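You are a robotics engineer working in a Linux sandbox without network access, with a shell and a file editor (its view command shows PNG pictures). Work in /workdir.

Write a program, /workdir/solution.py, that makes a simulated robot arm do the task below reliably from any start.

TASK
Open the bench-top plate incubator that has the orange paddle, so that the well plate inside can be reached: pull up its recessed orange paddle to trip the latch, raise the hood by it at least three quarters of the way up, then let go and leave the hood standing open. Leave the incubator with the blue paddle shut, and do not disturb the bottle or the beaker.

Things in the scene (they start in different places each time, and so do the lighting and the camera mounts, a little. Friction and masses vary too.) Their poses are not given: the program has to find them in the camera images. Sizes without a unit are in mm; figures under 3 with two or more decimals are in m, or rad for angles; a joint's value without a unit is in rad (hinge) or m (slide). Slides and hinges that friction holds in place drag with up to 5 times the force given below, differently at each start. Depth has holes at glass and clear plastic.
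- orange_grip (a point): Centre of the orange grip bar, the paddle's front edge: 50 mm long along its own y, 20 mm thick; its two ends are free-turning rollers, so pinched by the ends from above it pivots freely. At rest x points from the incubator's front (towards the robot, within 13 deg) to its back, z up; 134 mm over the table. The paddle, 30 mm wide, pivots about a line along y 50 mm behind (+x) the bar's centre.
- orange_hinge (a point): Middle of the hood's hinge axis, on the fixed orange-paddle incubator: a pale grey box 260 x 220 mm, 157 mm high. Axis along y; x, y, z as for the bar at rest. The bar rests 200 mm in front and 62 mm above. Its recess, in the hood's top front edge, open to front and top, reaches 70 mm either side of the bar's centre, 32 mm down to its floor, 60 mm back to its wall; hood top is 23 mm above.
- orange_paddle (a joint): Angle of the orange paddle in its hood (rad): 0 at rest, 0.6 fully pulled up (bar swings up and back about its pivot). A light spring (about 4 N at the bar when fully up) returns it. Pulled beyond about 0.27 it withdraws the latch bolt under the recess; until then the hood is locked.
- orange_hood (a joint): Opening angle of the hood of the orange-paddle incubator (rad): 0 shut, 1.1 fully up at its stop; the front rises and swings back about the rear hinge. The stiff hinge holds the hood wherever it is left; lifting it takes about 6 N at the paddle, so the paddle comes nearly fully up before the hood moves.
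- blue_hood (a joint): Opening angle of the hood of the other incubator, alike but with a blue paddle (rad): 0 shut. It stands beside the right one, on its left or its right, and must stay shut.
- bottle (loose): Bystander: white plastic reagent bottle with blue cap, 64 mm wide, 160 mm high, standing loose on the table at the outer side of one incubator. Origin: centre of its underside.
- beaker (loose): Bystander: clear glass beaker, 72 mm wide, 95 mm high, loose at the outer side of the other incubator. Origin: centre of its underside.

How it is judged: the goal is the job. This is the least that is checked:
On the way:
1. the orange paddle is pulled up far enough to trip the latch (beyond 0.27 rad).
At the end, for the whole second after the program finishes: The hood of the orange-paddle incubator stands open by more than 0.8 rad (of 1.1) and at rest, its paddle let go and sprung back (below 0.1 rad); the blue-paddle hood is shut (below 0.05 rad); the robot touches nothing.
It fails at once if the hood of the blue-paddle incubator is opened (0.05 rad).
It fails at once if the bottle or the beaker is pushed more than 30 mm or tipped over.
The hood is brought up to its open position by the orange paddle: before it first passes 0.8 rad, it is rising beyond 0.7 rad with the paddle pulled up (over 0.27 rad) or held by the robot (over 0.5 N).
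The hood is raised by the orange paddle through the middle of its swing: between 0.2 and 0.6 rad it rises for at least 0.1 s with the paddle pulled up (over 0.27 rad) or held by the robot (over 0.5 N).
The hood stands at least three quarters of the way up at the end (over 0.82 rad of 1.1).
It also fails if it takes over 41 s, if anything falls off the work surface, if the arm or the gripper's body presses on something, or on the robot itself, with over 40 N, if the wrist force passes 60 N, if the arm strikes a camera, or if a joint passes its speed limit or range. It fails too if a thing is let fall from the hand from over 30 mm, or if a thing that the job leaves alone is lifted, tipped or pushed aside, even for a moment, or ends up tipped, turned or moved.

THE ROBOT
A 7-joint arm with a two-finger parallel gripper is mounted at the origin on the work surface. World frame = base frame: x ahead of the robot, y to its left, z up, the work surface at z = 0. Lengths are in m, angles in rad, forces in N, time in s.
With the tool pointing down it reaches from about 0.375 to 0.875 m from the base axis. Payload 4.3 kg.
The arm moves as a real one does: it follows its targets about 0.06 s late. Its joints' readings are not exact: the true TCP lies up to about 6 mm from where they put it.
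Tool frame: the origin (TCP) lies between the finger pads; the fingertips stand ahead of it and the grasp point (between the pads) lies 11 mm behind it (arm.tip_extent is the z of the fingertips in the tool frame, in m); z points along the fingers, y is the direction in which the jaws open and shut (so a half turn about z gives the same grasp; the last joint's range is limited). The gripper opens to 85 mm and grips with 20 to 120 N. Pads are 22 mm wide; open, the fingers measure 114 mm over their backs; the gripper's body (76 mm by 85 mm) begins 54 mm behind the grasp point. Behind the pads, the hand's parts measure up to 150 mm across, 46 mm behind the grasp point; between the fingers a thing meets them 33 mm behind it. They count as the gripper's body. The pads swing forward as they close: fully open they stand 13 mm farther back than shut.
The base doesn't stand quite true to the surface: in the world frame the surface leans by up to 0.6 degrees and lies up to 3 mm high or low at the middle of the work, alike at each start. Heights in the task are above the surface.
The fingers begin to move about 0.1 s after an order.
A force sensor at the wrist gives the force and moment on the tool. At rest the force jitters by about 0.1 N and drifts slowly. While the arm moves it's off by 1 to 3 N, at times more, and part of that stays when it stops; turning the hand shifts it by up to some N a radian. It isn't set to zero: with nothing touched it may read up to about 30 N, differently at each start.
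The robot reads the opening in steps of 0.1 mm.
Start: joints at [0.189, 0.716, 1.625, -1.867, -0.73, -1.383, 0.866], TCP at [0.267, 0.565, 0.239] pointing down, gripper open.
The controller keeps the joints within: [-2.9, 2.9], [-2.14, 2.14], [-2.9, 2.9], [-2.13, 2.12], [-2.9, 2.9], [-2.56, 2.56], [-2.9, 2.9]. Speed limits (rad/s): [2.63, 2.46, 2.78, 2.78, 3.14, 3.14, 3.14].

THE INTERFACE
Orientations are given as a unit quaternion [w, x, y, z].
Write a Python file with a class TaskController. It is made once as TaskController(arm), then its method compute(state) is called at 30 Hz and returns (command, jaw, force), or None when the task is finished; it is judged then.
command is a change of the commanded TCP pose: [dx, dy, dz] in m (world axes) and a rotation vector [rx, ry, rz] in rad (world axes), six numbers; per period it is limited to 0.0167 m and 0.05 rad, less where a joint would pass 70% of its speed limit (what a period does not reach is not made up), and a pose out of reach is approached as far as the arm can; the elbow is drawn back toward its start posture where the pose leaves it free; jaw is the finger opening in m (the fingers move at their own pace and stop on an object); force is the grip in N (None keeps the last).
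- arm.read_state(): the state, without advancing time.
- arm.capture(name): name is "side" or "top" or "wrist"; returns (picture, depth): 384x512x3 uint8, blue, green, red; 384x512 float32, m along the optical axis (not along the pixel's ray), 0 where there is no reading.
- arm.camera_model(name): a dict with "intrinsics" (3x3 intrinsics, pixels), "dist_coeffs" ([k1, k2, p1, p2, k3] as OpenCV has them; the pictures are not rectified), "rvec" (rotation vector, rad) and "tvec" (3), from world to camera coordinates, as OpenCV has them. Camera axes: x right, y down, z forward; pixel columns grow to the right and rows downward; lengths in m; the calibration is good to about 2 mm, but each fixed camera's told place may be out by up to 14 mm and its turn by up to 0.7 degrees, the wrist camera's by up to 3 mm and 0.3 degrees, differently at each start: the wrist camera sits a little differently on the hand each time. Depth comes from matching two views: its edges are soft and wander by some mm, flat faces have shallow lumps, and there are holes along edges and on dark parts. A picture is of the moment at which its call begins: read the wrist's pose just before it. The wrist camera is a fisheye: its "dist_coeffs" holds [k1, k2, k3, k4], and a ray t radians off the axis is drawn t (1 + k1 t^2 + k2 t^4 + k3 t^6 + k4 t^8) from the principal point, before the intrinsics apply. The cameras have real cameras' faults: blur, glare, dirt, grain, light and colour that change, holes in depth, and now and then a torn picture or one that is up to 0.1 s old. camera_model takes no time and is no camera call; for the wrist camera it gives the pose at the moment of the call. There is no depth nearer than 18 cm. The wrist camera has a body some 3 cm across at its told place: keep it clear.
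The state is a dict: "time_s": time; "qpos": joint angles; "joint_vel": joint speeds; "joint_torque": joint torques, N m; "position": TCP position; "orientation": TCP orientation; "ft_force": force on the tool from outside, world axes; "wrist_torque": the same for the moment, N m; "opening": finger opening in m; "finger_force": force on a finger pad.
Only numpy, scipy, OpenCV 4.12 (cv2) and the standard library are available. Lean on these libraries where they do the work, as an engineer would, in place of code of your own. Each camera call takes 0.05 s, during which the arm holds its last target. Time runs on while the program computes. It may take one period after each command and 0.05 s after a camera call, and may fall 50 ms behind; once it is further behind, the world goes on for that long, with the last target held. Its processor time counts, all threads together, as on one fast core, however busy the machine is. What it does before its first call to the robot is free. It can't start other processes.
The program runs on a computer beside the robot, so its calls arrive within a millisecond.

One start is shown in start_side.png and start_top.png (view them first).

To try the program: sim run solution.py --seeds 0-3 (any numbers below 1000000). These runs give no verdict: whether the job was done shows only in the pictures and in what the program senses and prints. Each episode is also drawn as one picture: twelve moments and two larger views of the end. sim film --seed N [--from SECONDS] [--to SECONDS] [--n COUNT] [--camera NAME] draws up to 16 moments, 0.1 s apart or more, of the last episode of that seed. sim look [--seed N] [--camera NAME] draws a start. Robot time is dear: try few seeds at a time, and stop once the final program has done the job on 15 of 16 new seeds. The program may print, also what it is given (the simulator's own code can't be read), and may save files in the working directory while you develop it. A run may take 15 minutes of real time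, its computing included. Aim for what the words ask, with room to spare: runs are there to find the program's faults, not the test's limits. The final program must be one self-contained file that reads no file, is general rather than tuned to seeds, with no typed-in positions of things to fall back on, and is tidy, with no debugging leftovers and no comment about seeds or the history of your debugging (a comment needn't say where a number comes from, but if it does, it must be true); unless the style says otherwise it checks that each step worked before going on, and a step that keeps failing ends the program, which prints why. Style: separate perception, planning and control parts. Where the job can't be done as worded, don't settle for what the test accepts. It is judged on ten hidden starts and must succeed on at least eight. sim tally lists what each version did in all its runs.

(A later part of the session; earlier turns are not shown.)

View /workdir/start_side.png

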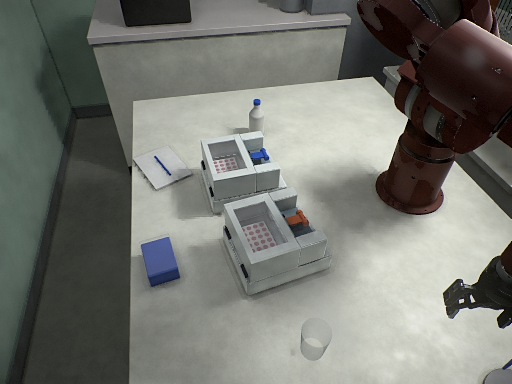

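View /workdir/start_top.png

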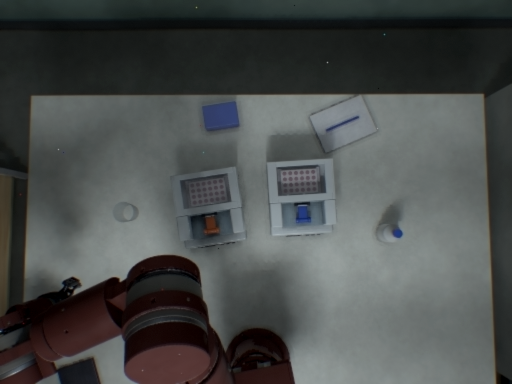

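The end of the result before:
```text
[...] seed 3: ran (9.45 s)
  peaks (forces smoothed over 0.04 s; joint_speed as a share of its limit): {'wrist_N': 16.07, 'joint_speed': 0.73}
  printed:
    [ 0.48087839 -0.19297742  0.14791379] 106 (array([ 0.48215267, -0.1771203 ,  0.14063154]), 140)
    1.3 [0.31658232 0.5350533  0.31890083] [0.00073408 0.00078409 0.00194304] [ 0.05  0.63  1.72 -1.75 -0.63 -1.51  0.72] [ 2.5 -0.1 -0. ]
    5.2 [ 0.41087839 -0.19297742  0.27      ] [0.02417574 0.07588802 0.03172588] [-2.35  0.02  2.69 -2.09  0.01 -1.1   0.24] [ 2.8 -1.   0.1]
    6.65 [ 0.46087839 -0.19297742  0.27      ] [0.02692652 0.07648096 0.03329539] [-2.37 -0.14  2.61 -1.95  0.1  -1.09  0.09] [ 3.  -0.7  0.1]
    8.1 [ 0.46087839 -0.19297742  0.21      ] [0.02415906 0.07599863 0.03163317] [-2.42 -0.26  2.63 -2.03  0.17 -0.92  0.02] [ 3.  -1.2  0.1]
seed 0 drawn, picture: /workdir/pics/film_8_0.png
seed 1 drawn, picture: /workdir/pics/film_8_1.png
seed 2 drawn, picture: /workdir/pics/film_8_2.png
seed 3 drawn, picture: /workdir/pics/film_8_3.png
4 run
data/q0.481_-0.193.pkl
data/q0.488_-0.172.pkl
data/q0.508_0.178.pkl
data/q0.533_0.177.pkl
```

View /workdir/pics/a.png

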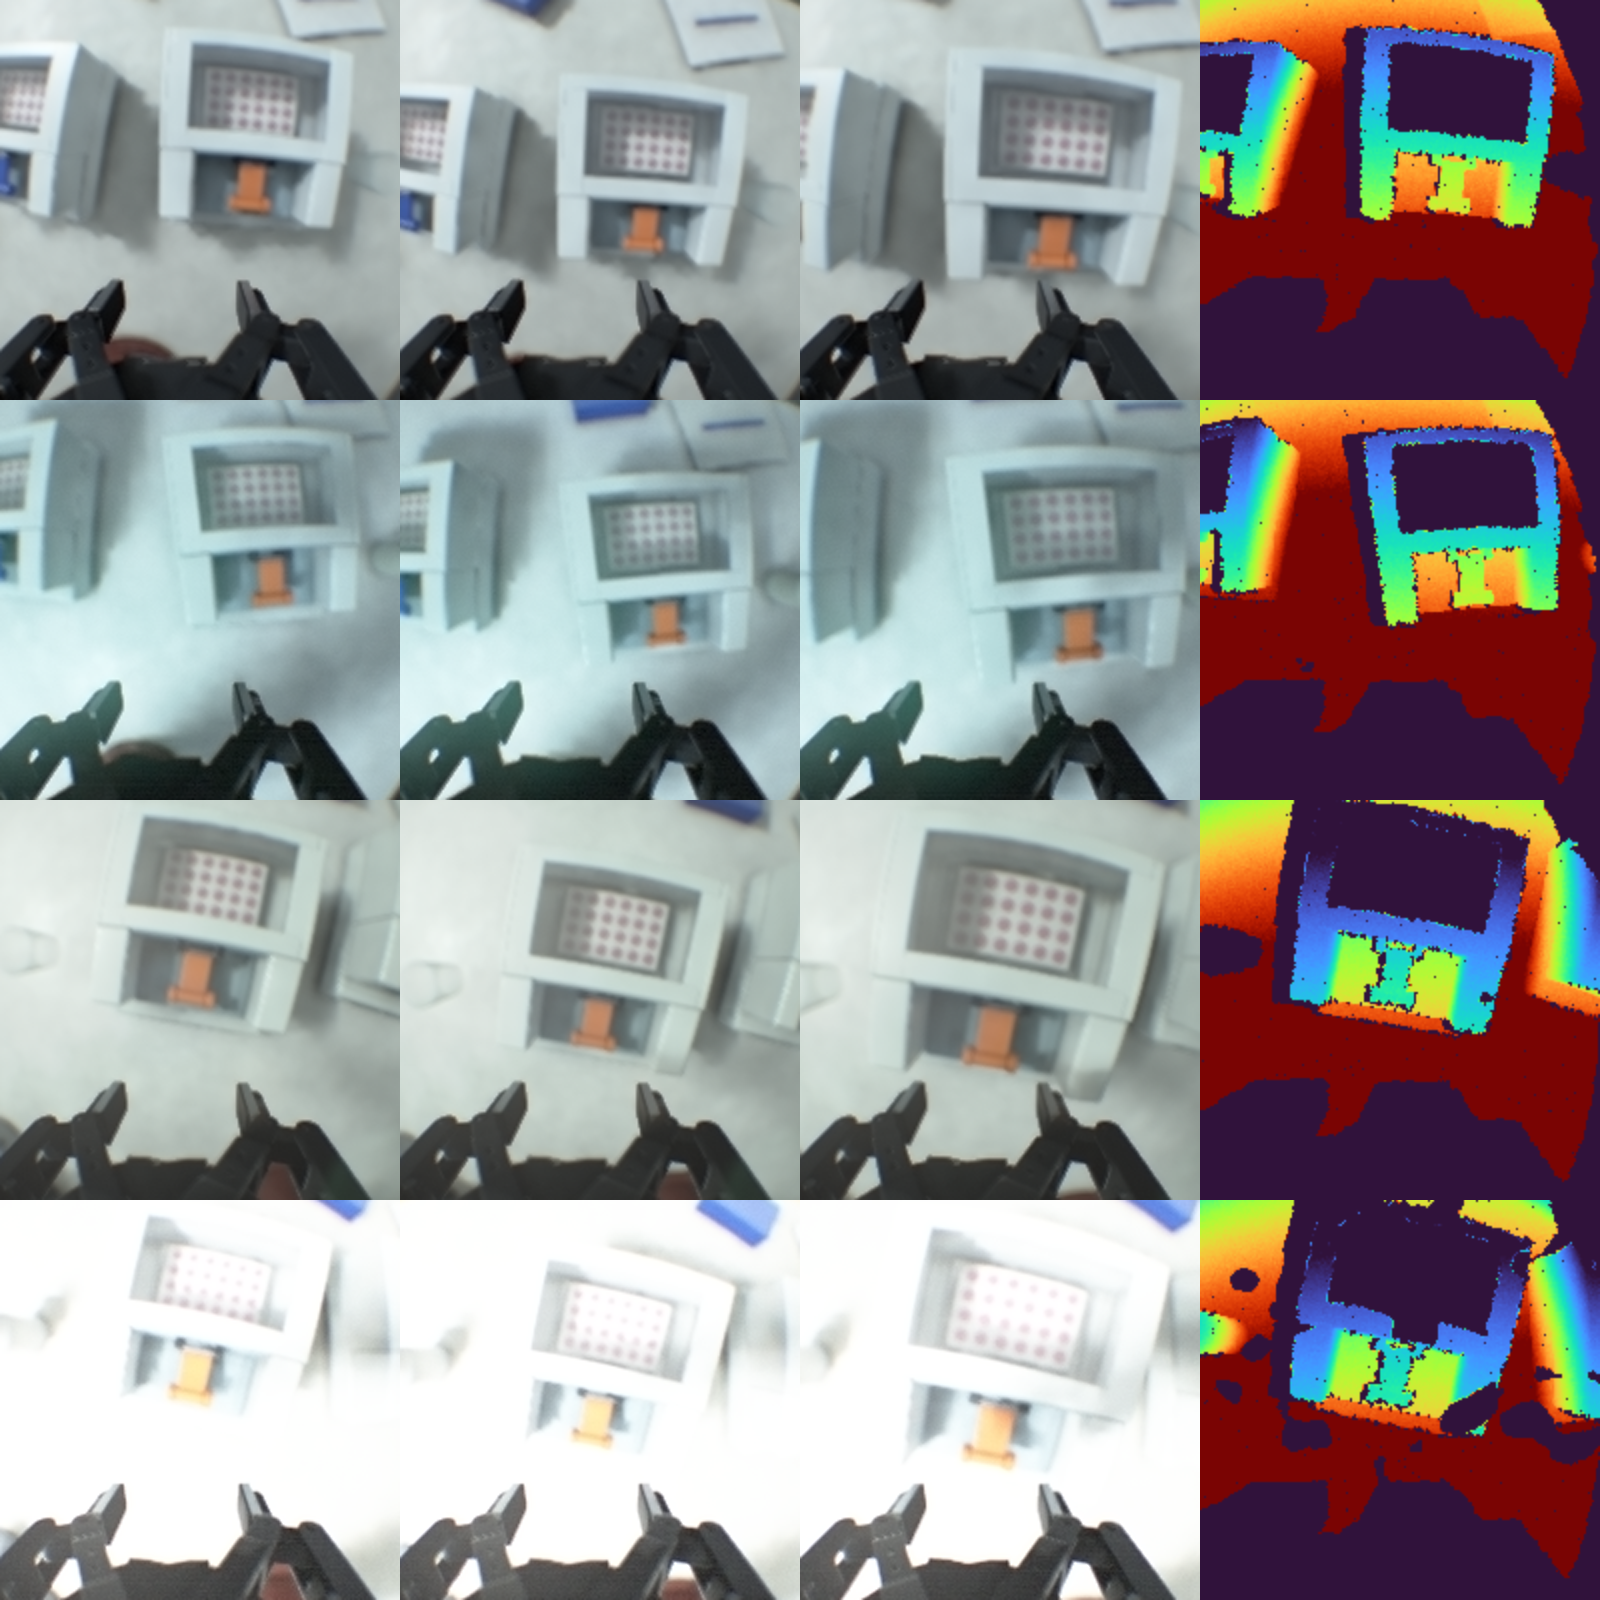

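```bash
cd /workdir; cat > kin.py <<'E'
import pickle,numpy as np,glob
from scipy.spatial.transform import Rotation as R
from scipy.optimize import least_squares
import itertools
S=[]
for f in sorted(glob.glob('data/q*')):
    d=pickle.load(open(f,'rb'));S+=[w[3] for w in d['w']]
S.append(pickle.load(open('data/p0.pkl','rb'))['st'])
def fk(q,L,sg):
    p=np.array([0,0,L[0]]);r=R.from_euler('ZY',[q[0],sg[0]*q[1]]);p=p+r.apply([L[4],0,L[1]])
    r=r*R.from_euler('ZY',[q[2],sg[1]*q[3]]);p=p+r.apply([L[5],0,L[2]])
    r=r*R.from_euler('ZYZ',[q[4],sg[2]*q[5],q[6]]);return p+r.apply([0,0,L[3]]),r
for sg in itertools.product([1,-1],repeat=3):
    o=least_squares(lambda L:np.concatenate([fk(s['qpos'],L,sg)[0]-s['position'] for s in S]),[.36,.42,.4,.3,0,0])
    print(sg,o.x.round(4),np.abs(o.fun).max(),fk(S[0]['qpos'],o.x,sg)[1].apply([0,0,1]).round(2))
for s in S: print(s['qpos'].round(3),s['position'].round(3))
E
python3 kin.py
```

View /workdir/pics/film_8_1.png

```text
(1, 1, 1) [-0.4343  0.8323 -0.6557  0.5896  0.1915  0.1963] 0.13202069160434515 [ 0.06  0.03 -1.  ]
(1, 1, -1) [-0.1298 -0.2456 -0.5997 -0.2989  0.2001  0.6461] 0.16517042150467054 [-0.8  -0.28  0.53]
(1, -1, 1) [-0.0562  1.0884  0.6345  0.2639  0.2066  0.6281] 0.15992904282556686 [0.78 0.27 0.56]
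(1, -1, -1) [-7.1723  0.5708  0.5841 -7.3631  0.2239  0.1918] 0.07048930399186754 [-0.03  0.01 -1.  ]
(-1, 1, 1) [ 7.713  -0.5924 -0.5966  7.3888  0.2171  0.2251] 0.14207035590712458 [ 0.03 -0.01 -1.  ]
(-1, 1, -1) [ 0.5122 -0.9746 -0.6553 -0.1773  0.1927  0.5186] 0.16213629000294305 [-0.78 -0.27  0.56]
(-1, -1, 1) [0.7834 0.3692 0.5998 0.5147 0.2129 1.0422] 0.18914153221419785 [0.8  0.28 0.53]
(-1, -1, -1) [ 1.1615 -1.202   0.685  -0.8425  0.1929  0.2506] 0.13012981622666295 [-0.06 -0.03 -1.  ]
[-2.349  0.022  2.69  -2.093  0.007 -1.097  0.242] [ 0.435 -0.117  0.302]
[-2.373 -0.143  2.605 -1.954  0.098 -1.089  0.093] [ 0.488 -0.116  0.303]
[-2.417 -0.255  2.625 -2.031  0.173 -0.925  0.018] [ 0.485 -0.117  0.242]
[-2.332  0.016  2.709 -2.097  0.009 -1.084  0.28 ] [ 0.439 -0.102  0.299]
[-2.361 -0.146  2.63  -1.958  0.096 -1.078  0.134] [ 0.492 -0.101  0.3  ]
[-2.404 -0.256  2.652 -2.034  0.167 -0.913  0.063] [ 0.489 -0.101  0.239]
[-0.569  0.081  1.275 -2.126 -0.093 -0.995  0.756] [0.437 0.178 0.27 ]
[-0.555  0.22   1.28  -2.028 -0.243 -1.061  0.837] [0.488 0.179 0.271]
[-0.439  0.318  1.161 -2.106 -0.364 -0.938  0.922] [0.487 0.179 0.21 ]
[-0.813  0.17   1.621 -2.122 -0.198 -1.037  0.911] [0.463 0.178 0.27 ]
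[-0.712  0.344  1.541 -2.015 -0.381 -1.143  0.992] [0.514 0.178 0.271]
[-0.609  0.433  1.423 -2.097 -0.503 -1.037  1.072] [0.513 0.178 0.21 ]
[ 0.189  0.716  1.624 -1.867 -0.73  -1.383  0.866] [0.267 0.565 0.239]
```

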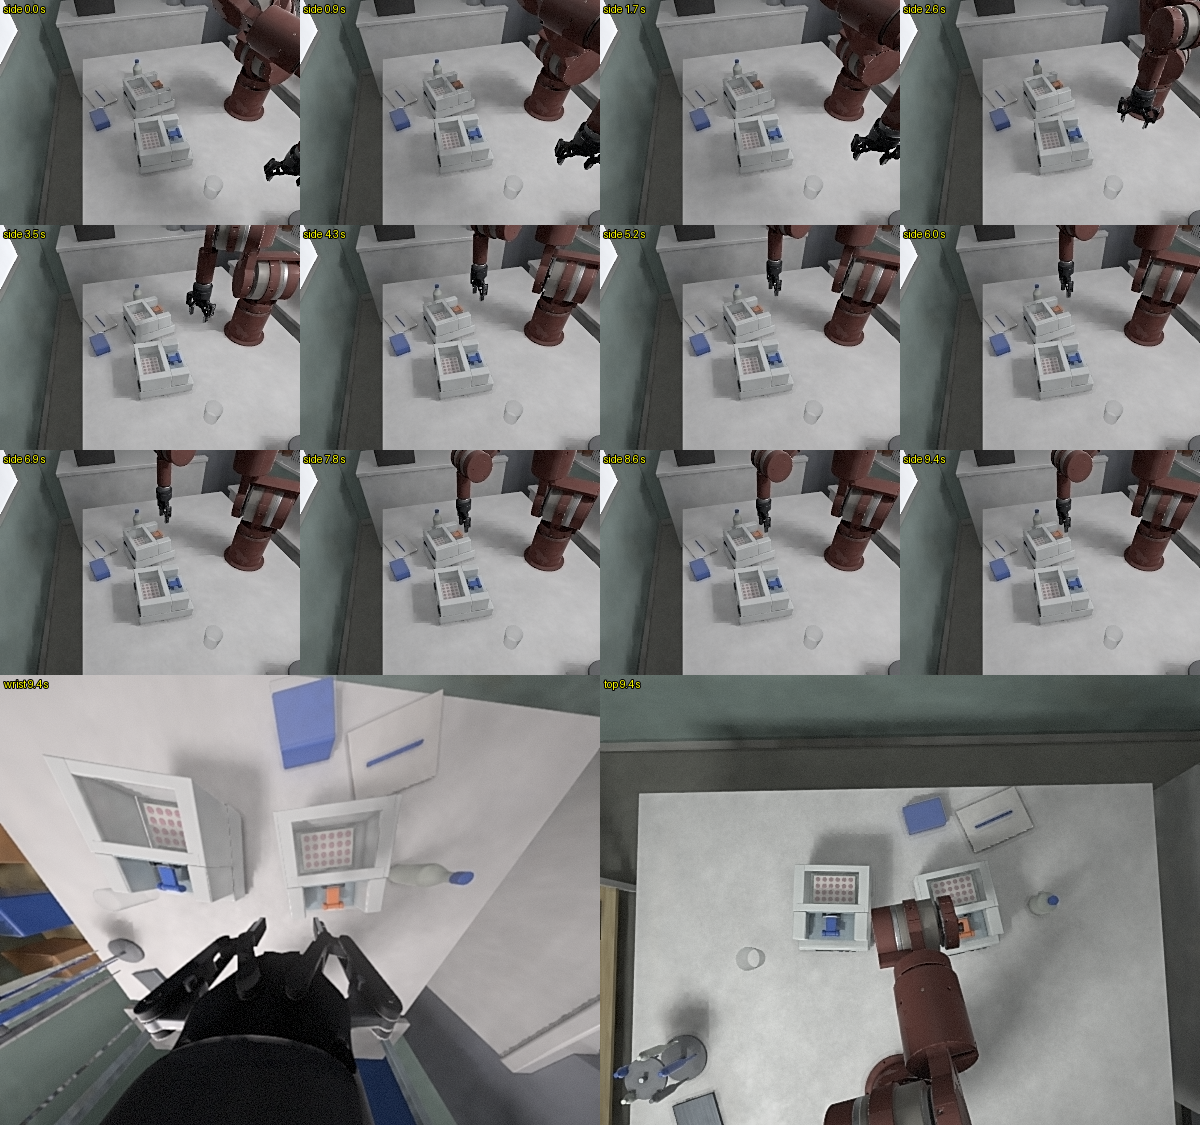

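```bash
cd /workdir; cat > kin.py <<'E'
import pickle,numpy as np,glob
from scipy.spatial.transform import Rotation as R
np.set_printoptions(suppress=True,precision=4,linewidth=150)
S=[]
for f in sorted(glob.glob('data/q*')):
    d=pickle.load(open(f,'rb'));S+=[w[3] for w in d['w']]
S.append(pickle.load(open('data/p0.pkl','rb'))['st'])
def frames(q):
    r=R.identity();o=[np.eye(3)]
    for a,x in zip('ZYZYZYZ',q*[1,1,1,-1,1,-1,1]):
        r=r*R.from_euler(a,x);o.append(r.as_matrix())
    return o
for s in S: print((R.from_matrix(frames(s['qpos'])[-1]).inv()*R.from_quat(s['orientation'],scalar_first=True)).as_rotvec())
cols=[(0,2),(1,0),(1,1),(3,0),(3,1),(3,2),(5,0),(5,1),(5,2),(7,2),(2,1),(4,1)]
A=np.vstack([np.array([frames(s['qpos'])[i][:,j] for i,j in cols]).T for s in S]);b=np.concatenate([s['position'] for s in S])
x=np.linalg.lstsq(A,b,rcond=1e-4)[0];print(dict(zip(cols,x.round(4))),abs(A@x-b).max())
E
python3 kin.py
```

```text
[-0.      0.      3.1415]
[-0.      0.      3.1415]
[ 0.     -0.      3.1415]
[ 0.     -0.      3.1415]
[ 0.     -0.      3.1415]
[ 0.     -0.      3.1415]
[ 0.     -0.      3.1415]
[-0.      0.      3.1415]
[-0.     -0.      3.1415]
[ 0.     -0.      3.1415]
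[0.     0.     3.1415]
[ 0.     -0.      3.1415]
[0.     0.     3.1415]
{(0, 2): np.float64(0.3646), (1, 0): np.float64(0.0), (1, 1): np.float64(0.0553), (3, 0): np.float64(-0.0), (3, 1): np.float64(-0.045), (3, 2): np.float64(0.4921), (5, 0): np.float64(-0.0), (5, 1): np.float64(-0.0692), (5, 2): np.float64(0.3913), (7, 2): np.float64(0.3649), (2, 1): np.float64(0.0552), (4, 1): np.float64(-0.045)} 8.049116928532385e-16
```

```bash
cd /workdir; cat > v3.py <<'E'
import pickle,cv2,numpy as np,glob
from scipy.spatial.transform import Rotation as R
rows=[]
for f in sorted(glob.glob('data/q*')):
    d=pickle.load(open(f,'rb'));c=np.array([float(x) for x in f[6:-4].split('_')])
    r=[]
    for m,img,dep,st in d['w'][1:]:
        g=np.mgrid[.23:-.07:-.001,.15:-.15:-.001][:,:300,:300];P=np.stack([g[0]+c[0],g[1]+c[1],0*g[0]+.134],-1)
        uv=cv2.fisheye.projectPoints(P.reshape(-1,1,3),m['rvec'],m['tvec'],m['intrinsics'],m['dist_coeffs'])[0].reshape(300,300,2).astype('f4')
        o=cv2.remap(img,uv,None,cv2.INTER_CUBIC)
        v,u=np.nonzero(dep>0);xy=cv2.fisheye.undistortPoints(np.c_[u,v].astype('f8')[:,None],m['intrinsics'],m['dist_coeffs'])[:,0]
        W=(np.c_[xy,np.ones(len(u))]*dep[v,u][:,None]-m['tvec'])@R.from_rotvec(m['rvec']).as_matrix()
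        H=np.zeros((300,300,3),'u1');W=W[np.argsort(W[:,2])]
        col=cv2.applyColorMap(np.clip((W[:,2]-.09)*3200,0,255).astype('u1')[:,None],cv2.COLORMAP_TURBO)[:,0]
        for w,k in zip(W,col):
            if w[2]>.05:cv2.circle(H,(int((c[1]+.15-w[1])*1000),int((c[0]+.23-w[0])*1000)),1,k.tolist(),-1)
        n=W[(np.linalg.norm(W[:,:2]-c-[.07,0],axis=1)<.13)&(abs(W[:,2]-.157)<.012)];print(f,np.percentile(n[:,2],[25,50,75]))
        r+=[o,H]
    r.append(cv2.resize(o[170:270,100:200],None,fx=3,fy=3))
    rows.append(np.hstack(r))
cv2.imwrite('pics/a.png',np.vstack(rows))
E
python3 v3.py
```

View /workdir/pics/a.png

```text
data/q0.481_-0.193.pkl [0.155799   0.15670059 0.15755883]
data/q0.481_-0.193.pkl [0.15577617 0.15657125 0.15732014]
data/q0.488_-0.172.pkl [0.1551986  0.15612133 0.15698945]
data/q0.488_-0.172.pkl [0.15538627 0.15614151 0.15681847]
data/q0.508_0.178.pkl [0.15948503 0.1603123  0.16105477]
data/q0.508_0.178.pkl [0.15897323 0.15983793 0.16043037]
data/q0.533_0.177.pkl [0.15973011 0.16073146 0.16160612]
data/q0.533_0.177.pkl [0.15923104 0.1602759  0.16099626]
```

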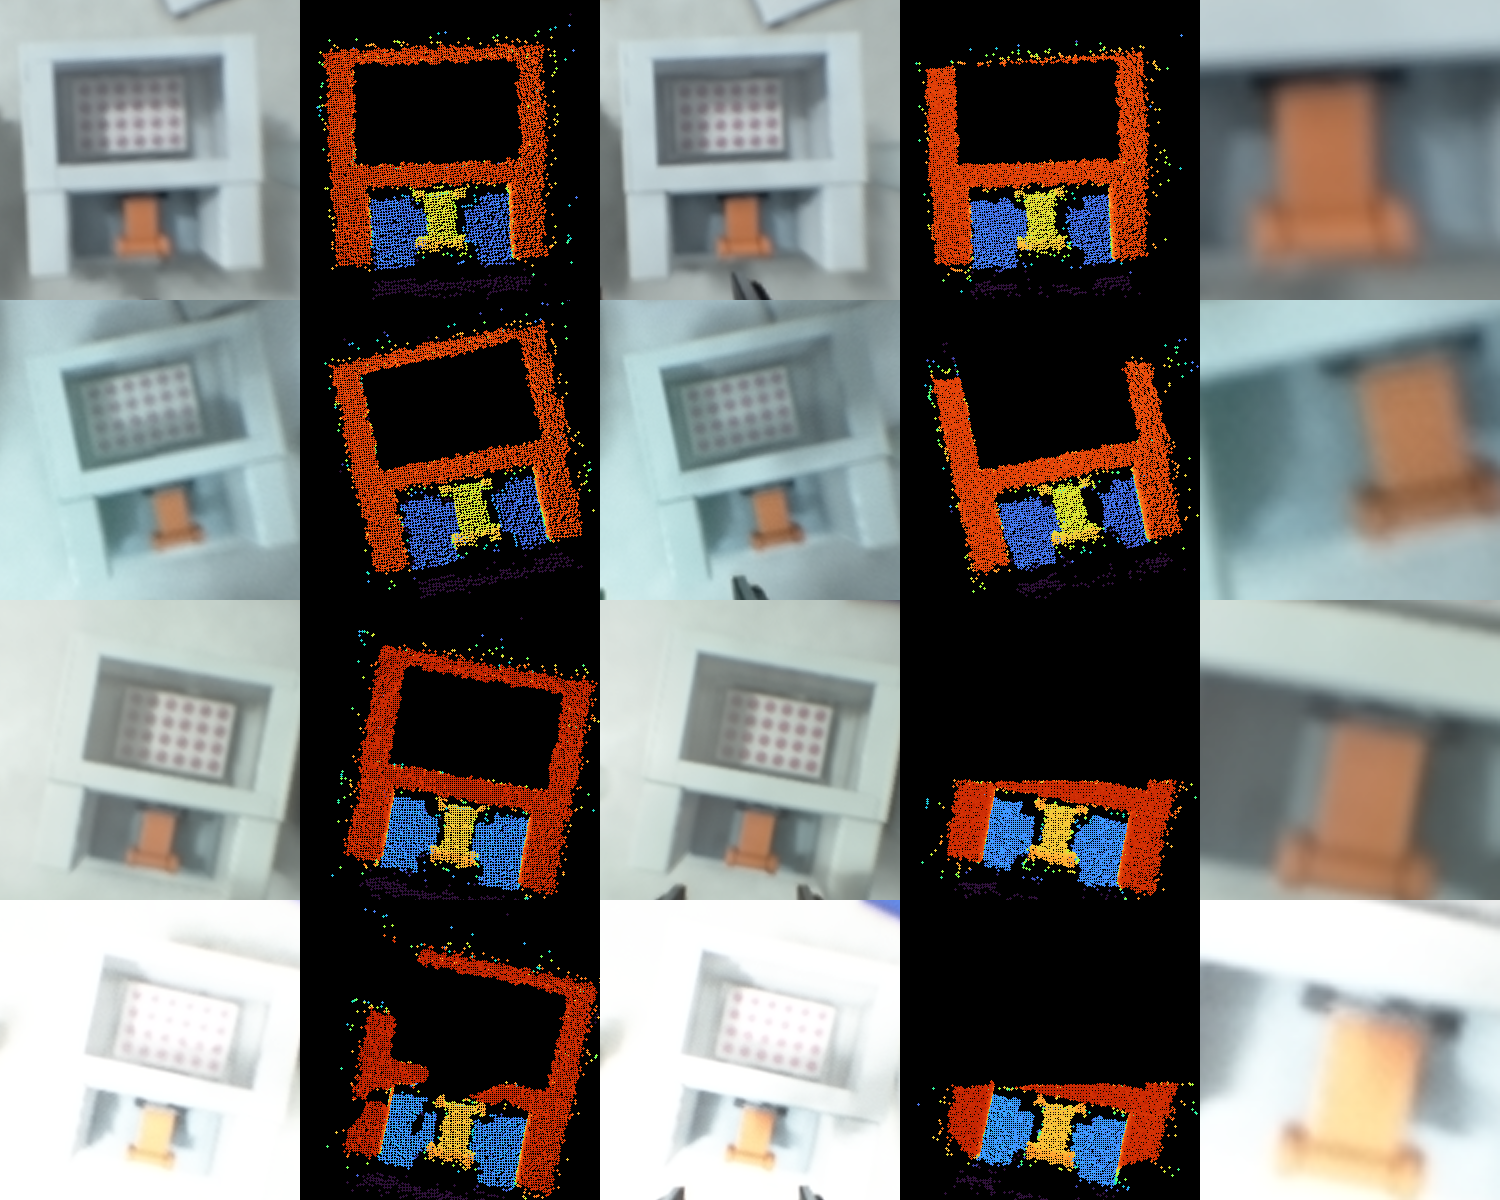

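```bash
cd /workdir; cat > solution.py <<'E'
"""Open the plate incubator that has the orange paddle.

A fixed camera finds the paddle roughly and the wrist camera measures it from above. The hand
pinches the grip bar by its roller ends, pulls the paddle up and swings the hood about its hinge,
yielding to forces across the path. It then eases the paddle back, lets go, withdraws and
measures the hood and the paddle with the wrist camera.
"""
from dataclasses import dataclass

import cv2
import numpy as np
from scipy.spatial.transform import Rotation, Slerp

PERIOD = 1 / 30
UP = np.array([0.0, 0.0, 1.0])

# The incubator (m, rad). Its frame: origin mid-hinge, x from front to back, y along the hinge.
BAR_AT_REST = np.array([-0.200, 0.0, 0.062])
BAR_HEIGHT = 0.134
BAR_LENGTH = 0.050
BAR_RADIUS = 0.010
PADDLE_LENGTH = 0.050
PADDLE_WIDTH = 0.030
PADDLE_FULL = 0.6
HOOD_TOP_OVER_BAR = 0.023
HOOD_HALF_WIDTH = 0.105
HOOD_STOP = 1.1


class StepFailed(Exception):
    """A step did not have the effect it should have had."""


@dataclass
class Incubator:
    """Pose of the incubator, given by the bar's centre at rest and its heading."""
    bar: np.ndarray
    yaw: float

    @property
    def axes(self):
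        return Rotation.from_euler("z", self.yaw).as_matrix()

    @property
    def hinge(self):
        return self.bar - self.axes @ BAR_AT_REST

    def hood_axes(self, hood):
        return Rotation.from_euler("ZY", [self.yaw, hood]).as_matrix()

    def in_hood_frame(self, points, hood):
        return (points - self.hinge) @ self.hood_axes(hood)

    def bar_at(self, hood, paddle):
        swing = PADDLE_LENGTH * np.array([1 - np.cos(paddle), 0.0, np.sin(paddle)])
        return self.hinge + self.hood_axes(hood) @ (BAR_AT_REST + swing)


# --------------------------------------------------------------------------------------------
# Perception
# --------------------------------------------------------------------------------------------

PLAN_CELL = 0.001  # pixel size of the plan views


class Shot:
    """One colour and depth picture with the camera's calibration at that moment."""

    def __init__(self, arm, name):
        model = arm.camera_model(name)
        self.colour, self.depth = arm.capture(name)
        self.lens = cv2.fisheye if name == "wrist" else cv2
        self.intrinsics, self.distortion, self.rvec, self.tvec = (
            np.asarray(model[key], float) for key in ("intrinsics", "dist_coeffs", "rvec", "tvec"))
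        self.rotation = Rotation.from_rotvec(self.rvec).as_matrix()
        self.origin = -self.tvec @ self.rotation

    def rays(self, mask):
        """World directions of the masked pixels, scaled to unit depth."""
        rows, cols = np.nonzero(mask)
        if len(rows) == 0:
            return np.empty((0, 3))
        pixels = np.column_stack([cols, rows]).astype(float)[:, None]
        flat = self.lens.undistortPoints(pixels, self.intrinsics, self.distortion)[:, 0]
        return np.column_stack([flat, np.ones(len(flat))]) @ self.rotation

    def cloud(self, mask=True):
        """World points of the masked pixels that have a depth."""
        mask = (self.depth > 0) & mask
        return self.origin + self.rays(mask) * self.depth[mask][:, None]

    def plan_view(self, centre, yaw, half):
        """The picture laid on the level plane through centre; rows run along x, columns along y."""
        cells = np.arange(-half, half + 1) * PLAN_CELL
        grid = np.stack(np.meshgrid(cells, cells, [0.0], indexing="ij"), -1).reshape(-1, 3)
        points = centre + Rotation.from_euler("z", yaw).apply(grid)
        pixels, _ = self.lens.projectPoints(
            points[:, None], self.rvec, self.tvec, self.intrinsics, self.distortion)
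        pixels = pixels.reshape(len(cells), len(cells), 2).astype(np.float32)
        return cv2.remap(self.colour.astype(np.float32), pixels, None, cv2.INTER_CUBIC)

    def orange_mask(self):
        hue, saturation, value = cv2.split(cv2.cvtColor(self.colour, cv2.COLOR_BGR2HSV))
        return (hue >= 4) & (hue <= 28) & (saturation > 95) & (value > 35)


def peak_offset(before, peak, after):
    """Sub-sample position of a peak, from the parabola through it and its neighbours."""
    return 0.5 * (before - after) / min(before - 2 * peak + after, -1e-12)


def spot_bar(shot):
    """Rough position of the grip bar in a fixed camera's picture, or None."""
    count, labels, stats, _ = cv2.connectedComponentsWithStats(shot.orange_mask().astype(np.uint8))
    areas = stats[:, cv2.CC_STAT_AREA]
    for label in sorted(range(1, count), key=lambda i: -areas[i]):
        if not 25 <= areas[label] <= 900:
            continue
        blob = labels == label
        surround = shot.cloud(cv2.dilate(blob.astype(np.uint8), np.ones((7, 7), np.uint8)) > 0)
        if len(surround) < 20 or abs(np.median(surround[:, 2]) - BAR_HEIGHT) > 0.045:
            continue
        rays = shot.rays(blob)
        points = shot.origin + rays * ((BAR_HEIGHT - shot.origin[2]) / rays[:, 2:])
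        centre = points.mean(axis=0)
        paddle_sized = np.ptp(points, axis=0).max() < 2 * PADDLE_LENGTH
        if paddle_sized and centre[0] > 0 and 0.35 < np.hypot(*centre[:2]) < 0.9:
            return centre - [PADDLE_LENGTH / 3, 0.0, 0.0]
    return None


def measure_bar_height(shot, guess):
    """Height of the bar's centre, from the depth of the shut hood's top, or None."""
    points = shot.cloud()
    near = np.linalg.norm(points[:, :2] - guess.bar[:2], axis=1) < 0.13
    heights = points[near, 2] - HOOD_TOP_OVER_BAR
    heights = heights[np.abs(heights - BAR_HEIGHT) < 0.014]
    return np.median(heights) if len(heights) > 100 else None


def measure_yaw(shot, guess):
    """Heading at which the hood's edges line up best with the rows and columns, or None."""
    half = 125
    middle = guess.bar + guess.axes @ [0.08, 0.0, HOOD_TOP_OVER_BAR]
    grey = cv2.GaussianBlur(shot.plan_view(middle, 0.0, half).mean(axis=2), (0, 0), 1.0)
    disc = cv2.circle(np.zeros_like(grey), (half, half), half - 2, 1.0, -1)
    angles = np.arange(-20.0, 20.5, 0.5)
    scores = []
    for angle in angles:
        turn = cv2.getRotationMatrix2D((half, half), -angle, 1.0)
        along_x, along_y = np.gradient(cv2.warpAffine(grey, turn, grey.shape))
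        scores.append(np.sum((along_x * disc).sum(axis=1) ** 2)
                      + np.sum((along_y * disc).sum(axis=0) ** 2))
    best = int(np.argmax(scores))
    if best in (0, len(angles) - 1):
        return None
    return np.radians(angles[best] + 0.5 * peak_offset(*scores[best - 1:best + 2]))


def measure_bar_centre(shot, guess):
    """Centre of the bar, by matching the T of bar and paddle in a plan view, or None."""
    half, reach = 90, 34
    x, y = np.mgrid[-reach:reach + 1, -reach:reach + 1] * PLAN_CELL

    def within(distance, limit):
        return np.clip((limit - np.abs(distance)) / PLAN_CELL + 0.5, 0, 1)

    shape = np.maximum(within(x, BAR_RADIUS) * within(y, BAR_LENGTH / 2),
                       (x > 0) * within(y, PADDLE_WIDTH / 2))
    template = cv2.GaussianBlur(shape.astype(np.float32), (0, 0), 2.0)
    blue, _, red = cv2.split(shot.plan_view(guess.bar, guess.yaw, half))
    orangeness = np.clip((red - blue) / (red + blue + 20), -0.05, None)
    match = cv2.matchTemplate(orangeness, template, cv2.TM_CCOEFF_NORMED)
    _, score, _, (col, row) = cv2.minMaxLoc(match[1:-1, 1:-1])
    if score < 0.7:
        return None
    row, col = row + 1, col + 1
    cell = np.array([row + peak_offset(*match[row - 1:row + 2, col]),
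                     col + peak_offset(*match[row, col - 1:col + 2])])
    return guess.bar + guess.axes[:, :2] @ (cell + reach - half) * PLAN_CELL


def measure_incubator(shot, guess):
    """Pose of the shut incubator in a wrist picture taken from above, or None."""
    height = measure_bar_height(shot, guess)
    if height is None:
        return None
    guess = Incubator(np.append(guess.bar[:2], height), guess.yaw)
    yaw = measure_yaw(shot, guess)
    if yaw is None:
        return None
    bar = measure_bar_centre(shot, Incubator(guess.bar, yaw))
    return None if bar is None else Incubator(bar, yaw)


def measure_hood_angle(shot, incubator):
    """Opening angle that puts the most depth points on the hood's top face, or None."""
    local = incubator.in_hood_frame(shot.cloud(), 0.0)
    top = BAR_AT_REST[2] + HOOD_TOP_OVER_BAR
    radius = np.hypot(local[:, 0], local[:, 2])
    keep = (np.abs(local[:, 1]) < HOOD_HALF_WIDTH) & (radius > 0.12) & (radius < 0.21)
    angles = np.arctan2(local[keep, 2], -local[keep, 0]) - np.arcsin(top / radius[keep])
    candidates = np.arange(-0.05, HOOD_STOP + 0.1, 0.01)
    support = np.abs(angles - candidates[:, None]) < 0.02
    best = support[np.argmax(support.sum(axis=1))]
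    return float(np.median(angles[best])) if best.sum() > 100 else None


def measure_paddle_angle(shot, incubator, hood):
    """Paddle angle from the height of the bar's top in the hood, or None."""
    local = incubator.in_hood_frame(shot.cloud(shot.orange_mask()), hood) - BAR_AT_REST
    on_bar = local[(np.abs(local[:, 0]) < 0.015) & (np.abs(local[:, 1]) < BAR_LENGTH / 2)
                   & (np.abs(local[:, 2]) < PADDLE_LENGTH)]
    if len(on_bar) < 20:
        return None
    rise = np.percentile(on_bar[:, 2], 80) - BAR_RADIUS
    return float(np.arcsin(np.clip(rise / PADDLE_LENGTH, -1, 1)))


# --------------------------------------------------------------------------------------------
# Planning
# --------------------------------------------------------------------------------------------

HOOD_GOAL = 1.02
TCP_BELOW_BAR = 0.013   # sets the bar just behind the middle of the pads
VIEW_OVER_BAR = 0.125   # keeps the hood beyond the wrist camera's nearest depth
TRANSIT_HEIGHT = 0.31   # well above the bottle and the incubators
TRANSIT_RADIUS = 0.60   # keeps the shoulder off its singularity and the elbow off its limit


def hand_down(yaw):
    """Tool pointing down, its jaws along the bar and its camera over the hood."""
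    return Rotation.from_euler("ZX", [yaw, np.pi])


def timed(path, speed, acceleration):
    """One point per period along a polyline, from rest to rest, with the share of it covered."""
    path = np.asarray(path)
    arc = np.append(0, np.cumsum(np.linalg.norm(np.diff(path, axis=0), axis=1)))
    length = max(arc[-1], 1e-6)
    ramp = min(speed / acceleration, np.sqrt(length / acceleration))
    duration = length / (acceleration * ramp) + ramp
    steps = int(np.ceil(duration / PERIOD))
    t = (np.arange(steps) + 0.5) * duration / steps
    share = np.cumsum(np.minimum(np.minimum(t, duration - t), ramp))
    share /= share[-1]
    return np.column_stack([np.interp(share * length, arc, axis) for axis in path.T]), share


def transit_path(start, goal):
    """A smooth sweep about the base, high over everything on the table."""
    bearings = np.linspace(np.arctan2(start[1], start[0]), np.arctan2(goal[1], goal[0]), 60)
    s = np.linspace(0, 1, len(bearings))
    leaving, arriving = (1 - s) ** 6, s ** 4
    cruising = 1 - leaving - arriving
    radii = (leaving * np.hypot(*start[:2]) + cruising * TRANSIT_RADIUS
             + arriving * np.hypot(*goal[:2]))
    heights = leaving * start[2] + cruising * TRANSIT_HEIGHT + arriving * goal[2]
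    return np.column_stack([radii * np.cos(bearings), radii * np.sin(bearings), heights])


def view_point(incubator, hood):
    return incubator.bar_at(hood, 0.0) + VIEW_OVER_BAR * UP


def grasp_point(incubator, hood, paddle=0.0):
    return incubator.bar_at(hood, paddle) - TCP_BELOW_BAR * UP


def swing_path(incubator, start, end):
    """TCP path that takes the held bar from one (hood, paddle) pair of angles to another."""
    return np.array([grasp_point(incubator, *angles) for angles in np.linspace(start, end, 60)])


# --------------------------------------------------------------------------------------------
# Control
# --------------------------------------------------------------------------------------------

JAW_CLEAR = 0.072        # clears both the bar's ends and the recess's walls
GRIP_LIGHT, GRIP_FIRM = 20.0, 80.0
BUMP_FORCE = 15.0        # N that stop a free move
PULL_LIMIT = 48.0        # N that stop a pull
YIELD_GAIN = 2.5e-4      # m/s per N across the path
YIELD_DEADBAND = 1.0     # N
YIELD_SPEED = 0.008      # m/s


class Hand:
    """Motion primitives. Each is a generator that gives one robot command per period."""

    def __init__(self, state):
        self.state = state
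        self.target = np.array(state["position"])
        self.attitude = self.orientation
        self.jaw, self.grip = JAW_CLEAR, GRIP_LIGHT
        self.force_zero = np.array(state["ft_force"])

    @property
    def position(self):
        return np.array(self.state["position"])

    @property
    def orientation(self):
        return Rotation.from_quat(self.state["orientation"], scalar_first=True)

    @property
    def force(self):
        return self.state["ft_force"] - self.force_zero

    @property
    def holds_bar(self):
        return abs(self.state["opening"] - BAR_LENGTH) < 0.005

    def command(self, shift=(0.0, 0.0, 0.0), turn=Rotation.identity()):
        self.target = self.target + shift
        self.attitude = turn * self.attitude
        return np.concatenate([shift, turn.as_rotvec()]), self.jaw, self.grip

    def wait(self, seconds):
        for _ in range(round(seconds / PERIOD)):
            yield self.command()

    def zero_force(self):
        readings = []
        for command in self.wait(0.2):
            yield command
            readings.append(self.state["ft_force"])
        self.force_zero = np.mean(readings, axis=0)

    def travel(self, path, attitude, speed, guarded=False):
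        """Follow a path through free space while turning to the attitude."""
        turning = Slerp([0, 1], Rotation.concatenate([self.attitude, attitude]))
        for point, share in zip(*timed(path, speed, acceleration=0.4)):
            yield self.command(point - self.target, turning(share) * self.attitude.inv())
            if guarded and np.linalg.norm(self.force) > BUMP_FORCE:
                raise StepFailed(f"the hand met something at {self.position.round(3)}")

    def arrive(self, goal, attitude, tolerance):
        """Settle at a pose, making up any motion that the arm's controller dropped."""
        for _ in range(4):
            yield from self.wait(0.3)
            missed = np.linalg.norm(goal - self.position)
            if missed < tolerance and (attitude * self.orientation.inv()).magnitude() < 0.01:
                return
            self.target, self.attitude = self.position, self.orientation
            yield from self.travel([self.target, goal], attitude, 0.05)
        raise StepFailed(f"the arm stays {1000 * missed:.0f} mm from {goal.round(3)}")

    def give_way(self, along):
        """One period's shift that relieves the force across the unit vector `along`."""
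        across = self.force - along * (self.force @ along)
        size = np.linalg.norm(across)
        if size <= YIELD_DEADBAND:
            return np.zeros(3)
        return across / size * min(YIELD_GAIN * (size - YIELD_DEADBAND), YIELD_SPEED) * PERIOD

    def pinch(self):
        """Close gently on the bar's ends, centring on them, and then grip firmly."""
        closing = np.linspace(JAW_CLEAR, BAR_LENGTH - 0.012, 36)
        tightening = np.linspace(GRIP_LIGHT, GRIP_FIRM, 12)
        for self.jaw in closing:
            yield self.command(self.give_way(UP))
        self.jaw = 0.0
        for self.grip in np.append(tightening, [GRIP_FIRM] * 6):
            yield self.command(self.give_way(UP))
        if not self.holds_bar:
            raise StepFailed(f"the jaws closed to {1000 * self.state['opening']:.0f} mm, "
                             "which is not the bar's length")

    def pull(self, path, speed):
        """Carry the held bar along a path, letting the mechanism steer across it."""
        points, _ = timed(path, speed, acceleration=0.06)
        for shift in np.diff(points, axis=0, prepend=path[:1]):
            yield self.command(shift + self.give_way(shift / np.linalg.norm(shift)))
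            if not self.holds_bar:
                raise StepFailed("the bar slipped out of the jaws")
            if np.linalg.norm(self.force) > PULL_LIMIT:
                raise StepFailed(f"the hood resists with over {PULL_LIMIT:.0f} N")

    def unload(self, seconds):
        """Give way in every direction until little force is left on the hand."""
        for _ in range(round(seconds / PERIOD)):
            if np.linalg.norm(self.force) < 5.0:
                return
            yield self.command(self.give_way(np.zeros(3)))

    def release(self):
        self.jaw, self.grip = JAW_CLEAR, GRIP_LIGHT
        for command in self.wait(2.0):
            yield command
            if self.state["opening"] > JAW_CLEAR - 0.003:
                return
        raise StepFailed("the jaws do not open")


# --------------------------------------------------------------------------------------------
# The task
# --------------------------------------------------------------------------------------------

HOOD_OPEN_ENOUGH = 0.88
PADDLE_SPRUNG_BACK = 0.2  # as fine as the depth picture tells it
ATTEMPTS = 3
LAST_ATTEMPT_START = 23.0  # s; a later one would not end within the time allowed


class TaskController:
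    def __init__(self, arm):
        self.arm = arm
        self.hand = None
        self.script = self.run()

    def compute(self, state):
        self.hand = self.hand or Hand(state)
        self.hand.state = state
        return next(self.script, None)

    def run(self):
        try:
            guess = yield from self.spot_incubator()
            incubator = yield from self.survey(guess)
            yield from self.open_hood(incubator)
        except StepFailed as failure:
            print(f"Stopped: {failure}.")

    def spot_incubator(self):
        """Find the paddle roughly, in two pictures of a fixed camera that agree."""
        for camera in ("top", "side") * 3:
            first, second = (spot_bar(Shot(self.arm, camera)) for _ in range(2))
            if first is not None and second is not None and np.linalg.norm(first - second) < 0.012:
                return Incubator((first + second) / 2, 0.0)
            yield from self.hand.wait(0.1)
        raise StepFailed("no orange paddle is seen in the fixed cameras")

    def survey(self, guess):
        """Bring the wrist camera over the paddle and measure the incubator's pose."""
        hand, view = self.hand, view_point(guess, 0.0)
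        yield from hand.travel(transit_path(hand.target, view), hand_down(0.0), 0.25)
        yield from hand.arrive(view, hand_down(0.0), 0.005)
        poses = np.empty((0, 4))
        for _ in range(10):
            found = measure_incubator(Shot(self.arm, "wrist"), guess)
            yield hand.command()
            if found is None:
                continue
            poses = np.vstack([poses, [*found.bar, found.yaw]])
            agreeing = poses[np.all(np.abs(poses - poses[-1]) < [0.002, 0.002, 0.002, 0.02], axis=1)]
            if len(agreeing) >= 3:
                pose = agreeing.mean(axis=0)
                return Incubator(pose[:3], pose[3])
        raise StepFailed("the wrist camera gives no steady measure of the paddle")

    def open_hood(self, incubator):
        """Raise the hood, taking it up again from where it stands if an attempt falls short."""
        hood = 0.0
        for _ in range(ATTEMPTS):
            try:
                yield from self.take_bar(incubator, hood)
                yield from self.raise_hood(incubator, hood)
            except StepFailed as failure:
                print(f"Attempt broken off: {failure}.")
            yield from self.withdraw()
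            hood, paddle = yield from self.inspect(incubator)
            if paddle is not None and paddle > PADDLE_SPRUNG_BACK:
                raise StepFailed(f"the paddle stays up at {paddle:.2f} rad")
            if hood > HOOD_OPEN_ENOUGH:
                print(f"The hood stands open at {hood:.2f} rad; the paddle is "
                      + ("let go but not seen." if paddle is None else "back at rest."))
                return
            if self.hand.state["time_s"] > LAST_ATTEMPT_START:
                break
        raise StepFailed(f"the hood stands at only {hood:.2f} rad")

    def take_bar(self, incubator, hood):
        hand, attitude = self.hand, hand_down(incubator.yaw)
        grasp = grasp_point(incubator, hood)
        above = grasp + 0.055 * UP
        yield from hand.travel([hand.target, above], attitude, 0.12)
        yield from hand.arrive(above, attitude, 0.003)
        yield from hand.zero_force()
        yield from hand.travel([hand.target, grasp], attitude, 0.05, guarded=True)
        yield from hand.arrive(grasp, attitude, 0.002)
        yield from hand.zero_force()
        yield from hand.pinch()

    def raise_hood(self, incubator, hood):
        """Pull the paddle up, swing the hood by it, and ease the paddle back down."""
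        waypoints = [(hood, 0.0), (hood, PADDLE_FULL), (HOOD_GOAL, PADDLE_FULL), (HOOD_GOAL, 0.05)]
        for start, end, speed in zip(waypoints, waypoints[1:], (0.025, 0.04, 0.03)):
            yield from self.hand.pull(swing_path(incubator, start, end), speed)

    def withdraw(self):
        """Let go without strain and rise straight out of the recess."""
        hand = self.hand
        yield from hand.unload(1.0)
        yield from hand.release()
        clear = hand.target + (VIEW_OVER_BAR + TCP_BELOW_BAR) * UP
        yield from hand.travel([hand.target, clear], hand.attitude, 0.12, guarded=True)
        yield from hand.wait(0.3)

    def inspect(self, incubator):
        """The hood's and the paddle's angles, from wrist pictures that agree on the hood."""
        previous = None
        for _ in range(6):
            shot = Shot(self.arm, "wrist")
            hood = measure_hood_angle(shot, incubator)
            yield self.hand.command()
            if hood is not None and previous is not None and abs(hood - previous) < 0.02:
                return max(hood, 0.0), measure_paddle_angle(shot, incubator, hood)
            previous = hood
        raise StepFailed("the hood's angle cannot be measured")
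E
cat > hook.py <<'E'

import pickle as _pk, os as _os, time as _t
_Base=TaskController
class _Arm:
    def __init__(s,a): s.a=a; s.shots=[]
    def camera_model(s,n): s.m=s.a.camera_model(n); return s.m
    def capture(s,n):
        r=s.a.capture(n); s.shots.append((n,s.m)+tuple(r)); return r
class TaskController(_Base):
    def __init__(s,arm):
        super().__init__(_Arm(arm)); s.log=[]; s.inc=None
    def open_hood(s,inc):
        s.inc=(inc.bar,inc.yaw); print('inc',inc.bar.round(4),np.degrees(inc.yaw).round(2),s.hand.state['time_s'])
        yield from super().open_hood(inc)
    def inspect(s,inc):
        r=yield from super().inspect(inc)
        print('inspect',r); return r
    def compute(s,st):
        c=super().compute(st)
        g=s.script;nm=[]
        while g is not None and g.gi_frame is not None: nm.append(g.gi_code.co_name); g=g.gi_yieldfrom
        s.log.append(dict(st,target=s.hand.target,f=s.hand.force,ph='/'.join(nm[-2:])))
        if c is None:
            n='data/r_%s.pkl'%('%.4f_%.4f'%tuple(s.inc[0][:2]) if s.inc else _t.time())
            _pk.dump(dict(log=s.log,shots=s.arm.shots,inc=s.inc),open(n,'wb'));print(n)
        return c
E
cat > off.py <<'E'
import pickle,glob,time,numpy as np,solution as S
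class A:
    def __init__(s,t):s.t=t
    def camera_model(s,n):return s.t[0]
    def capture(s,n):return s.t[1],s.t[2]
if __name__=='__main__':
  for f in sorted(glob.glob('data/[pq]*')):
    d=pickle.load(open(f,'rb'));t=time.time()
    c=[S.spot_bar(S.Shot(A(d[n]),n)) for n in('top','side')];print(f,c,time.time()-t)
    for w in d.get('w',[]):
        t=time.time();sh=S.Shot(A(w),'wrist');i=S.measure_incubator(sh,S.Incubator(c[0],0));t=time.time()-t
        print('   ',i and (i.bar.round(4),np.degrees(i.yaw).round(2),S.measure_hood_angle(sh,i),S.measure_paddle_angle(sh,i,0)),t)
E
python3 off.py
```

```text
data/p0.pkl [array([ 0.46658939, -0.19560396,  0.134     ]), array([ 0.46262057, -0.18459528,  0.134     ])] 0.010179519653320312
data/p1.pkl [array([0.49299253, 0.18077313, 0.134     ]), array([0.49782974, 0.19389291, 0.134     ])] 0.008196115493774414
data/p2.pkl [array([0.51588646, 0.17993022, 0.134     ]), array([0.50443319, 0.18519789, 0.134     ])] 0.00857090950012207
data/p3.pkl [array([ 0.47260577, -0.17153619,  0.134     ]), array([ 0.48028456, -0.19013451,  0.134     ])] 0.0075609683990478516
data/q0.481_-0.193.pkl [array([ 0.46658939, -0.19560396,  0.134     ]), array([ 0.46262057, -0.18459528,  0.134     ])] 0.004387378692626953
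    (array([ 0.4656, -0.1867,  0.1334]), np.float64(2.77), 0.0011006056951741727, -0.03467843963305537) 0.057717084884643555
    (array([ 0.4661, -0.186 ,  0.1336]), np.float64(2.66), 0.0014265262657797706, -0.023935602259168867) 0.045831918716430664
    (array([ 0.465 , -0.1866,  0.1335]), np.float64(2.78), 0.0012988170032168234, -0.043805819769867436) 0.046133995056152344
data/q0.488_-0.172.pkl [array([ 0.47260577, -0.17153619,  0.134     ]), array([ 0.48028456, -0.19013451,  0.134     ])] 0.009133338928222656
    (array([ 0.4825, -0.1994,  0.1331]), np.float64(13.45), 0.00020407693856205888, -0.037260655866691264) 0.047567129135131836
    (array([ 0.4824, -0.1992,  0.1331]), np.float64(12.54), 0.0005216787495482822, -0.04950721806078239) 0.04681825637817383
    (array([ 0.4824, -0.1989,  0.1332]), np.float64(12.94), 0.00019806381891770974, -0.049433672942212716) 0.04926419258117676
data/q0.508_0.178.pkl [array([0.49299253, 0.18077313, 0.134     ]), array([0.49782974, 0.19389291, 0.134     ])] 0.009113788604736328
    (array([0.4803, 0.1749, 0.1369]), np.float64(-9.16), 0.0019362181166262538, -0.03366799746627358) 0.046480655670166016
    (array([0.4806, 0.1745, 0.1369]), np.float64(-10.01), 0.0018284658257325948, -0.042117607746891814) 0.04576683044433594
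    (array([0.4805, 0.1751, 0.1368]), np.float64(-10.36), 0.0014926628746767256, -0.03913441893828589) 0.046109676361083984
data/q0.533_0.177.pkl [array([0.51588646, 0.17993022, 0.134     ]), array([0.50443319, 0.18519789, 0.134     ])] 0.011483192443847656
    (array([0.5086, 0.1763, 0.1374]), np.float64(-11.82), 0.002304401558778868, -0.07772099198985395) 0.04723787307739258
    (array([0.5089, 0.1758, 0.1374]), np.float64(-12.11), 0.001970915066882517, None) 0.04605364799499512
    (array([0.5086, 0.1759, 0.1372]), np.float64(-11.84), 0.0017079517769718056, -0.055591086152087944) 0.045247554779052734
```

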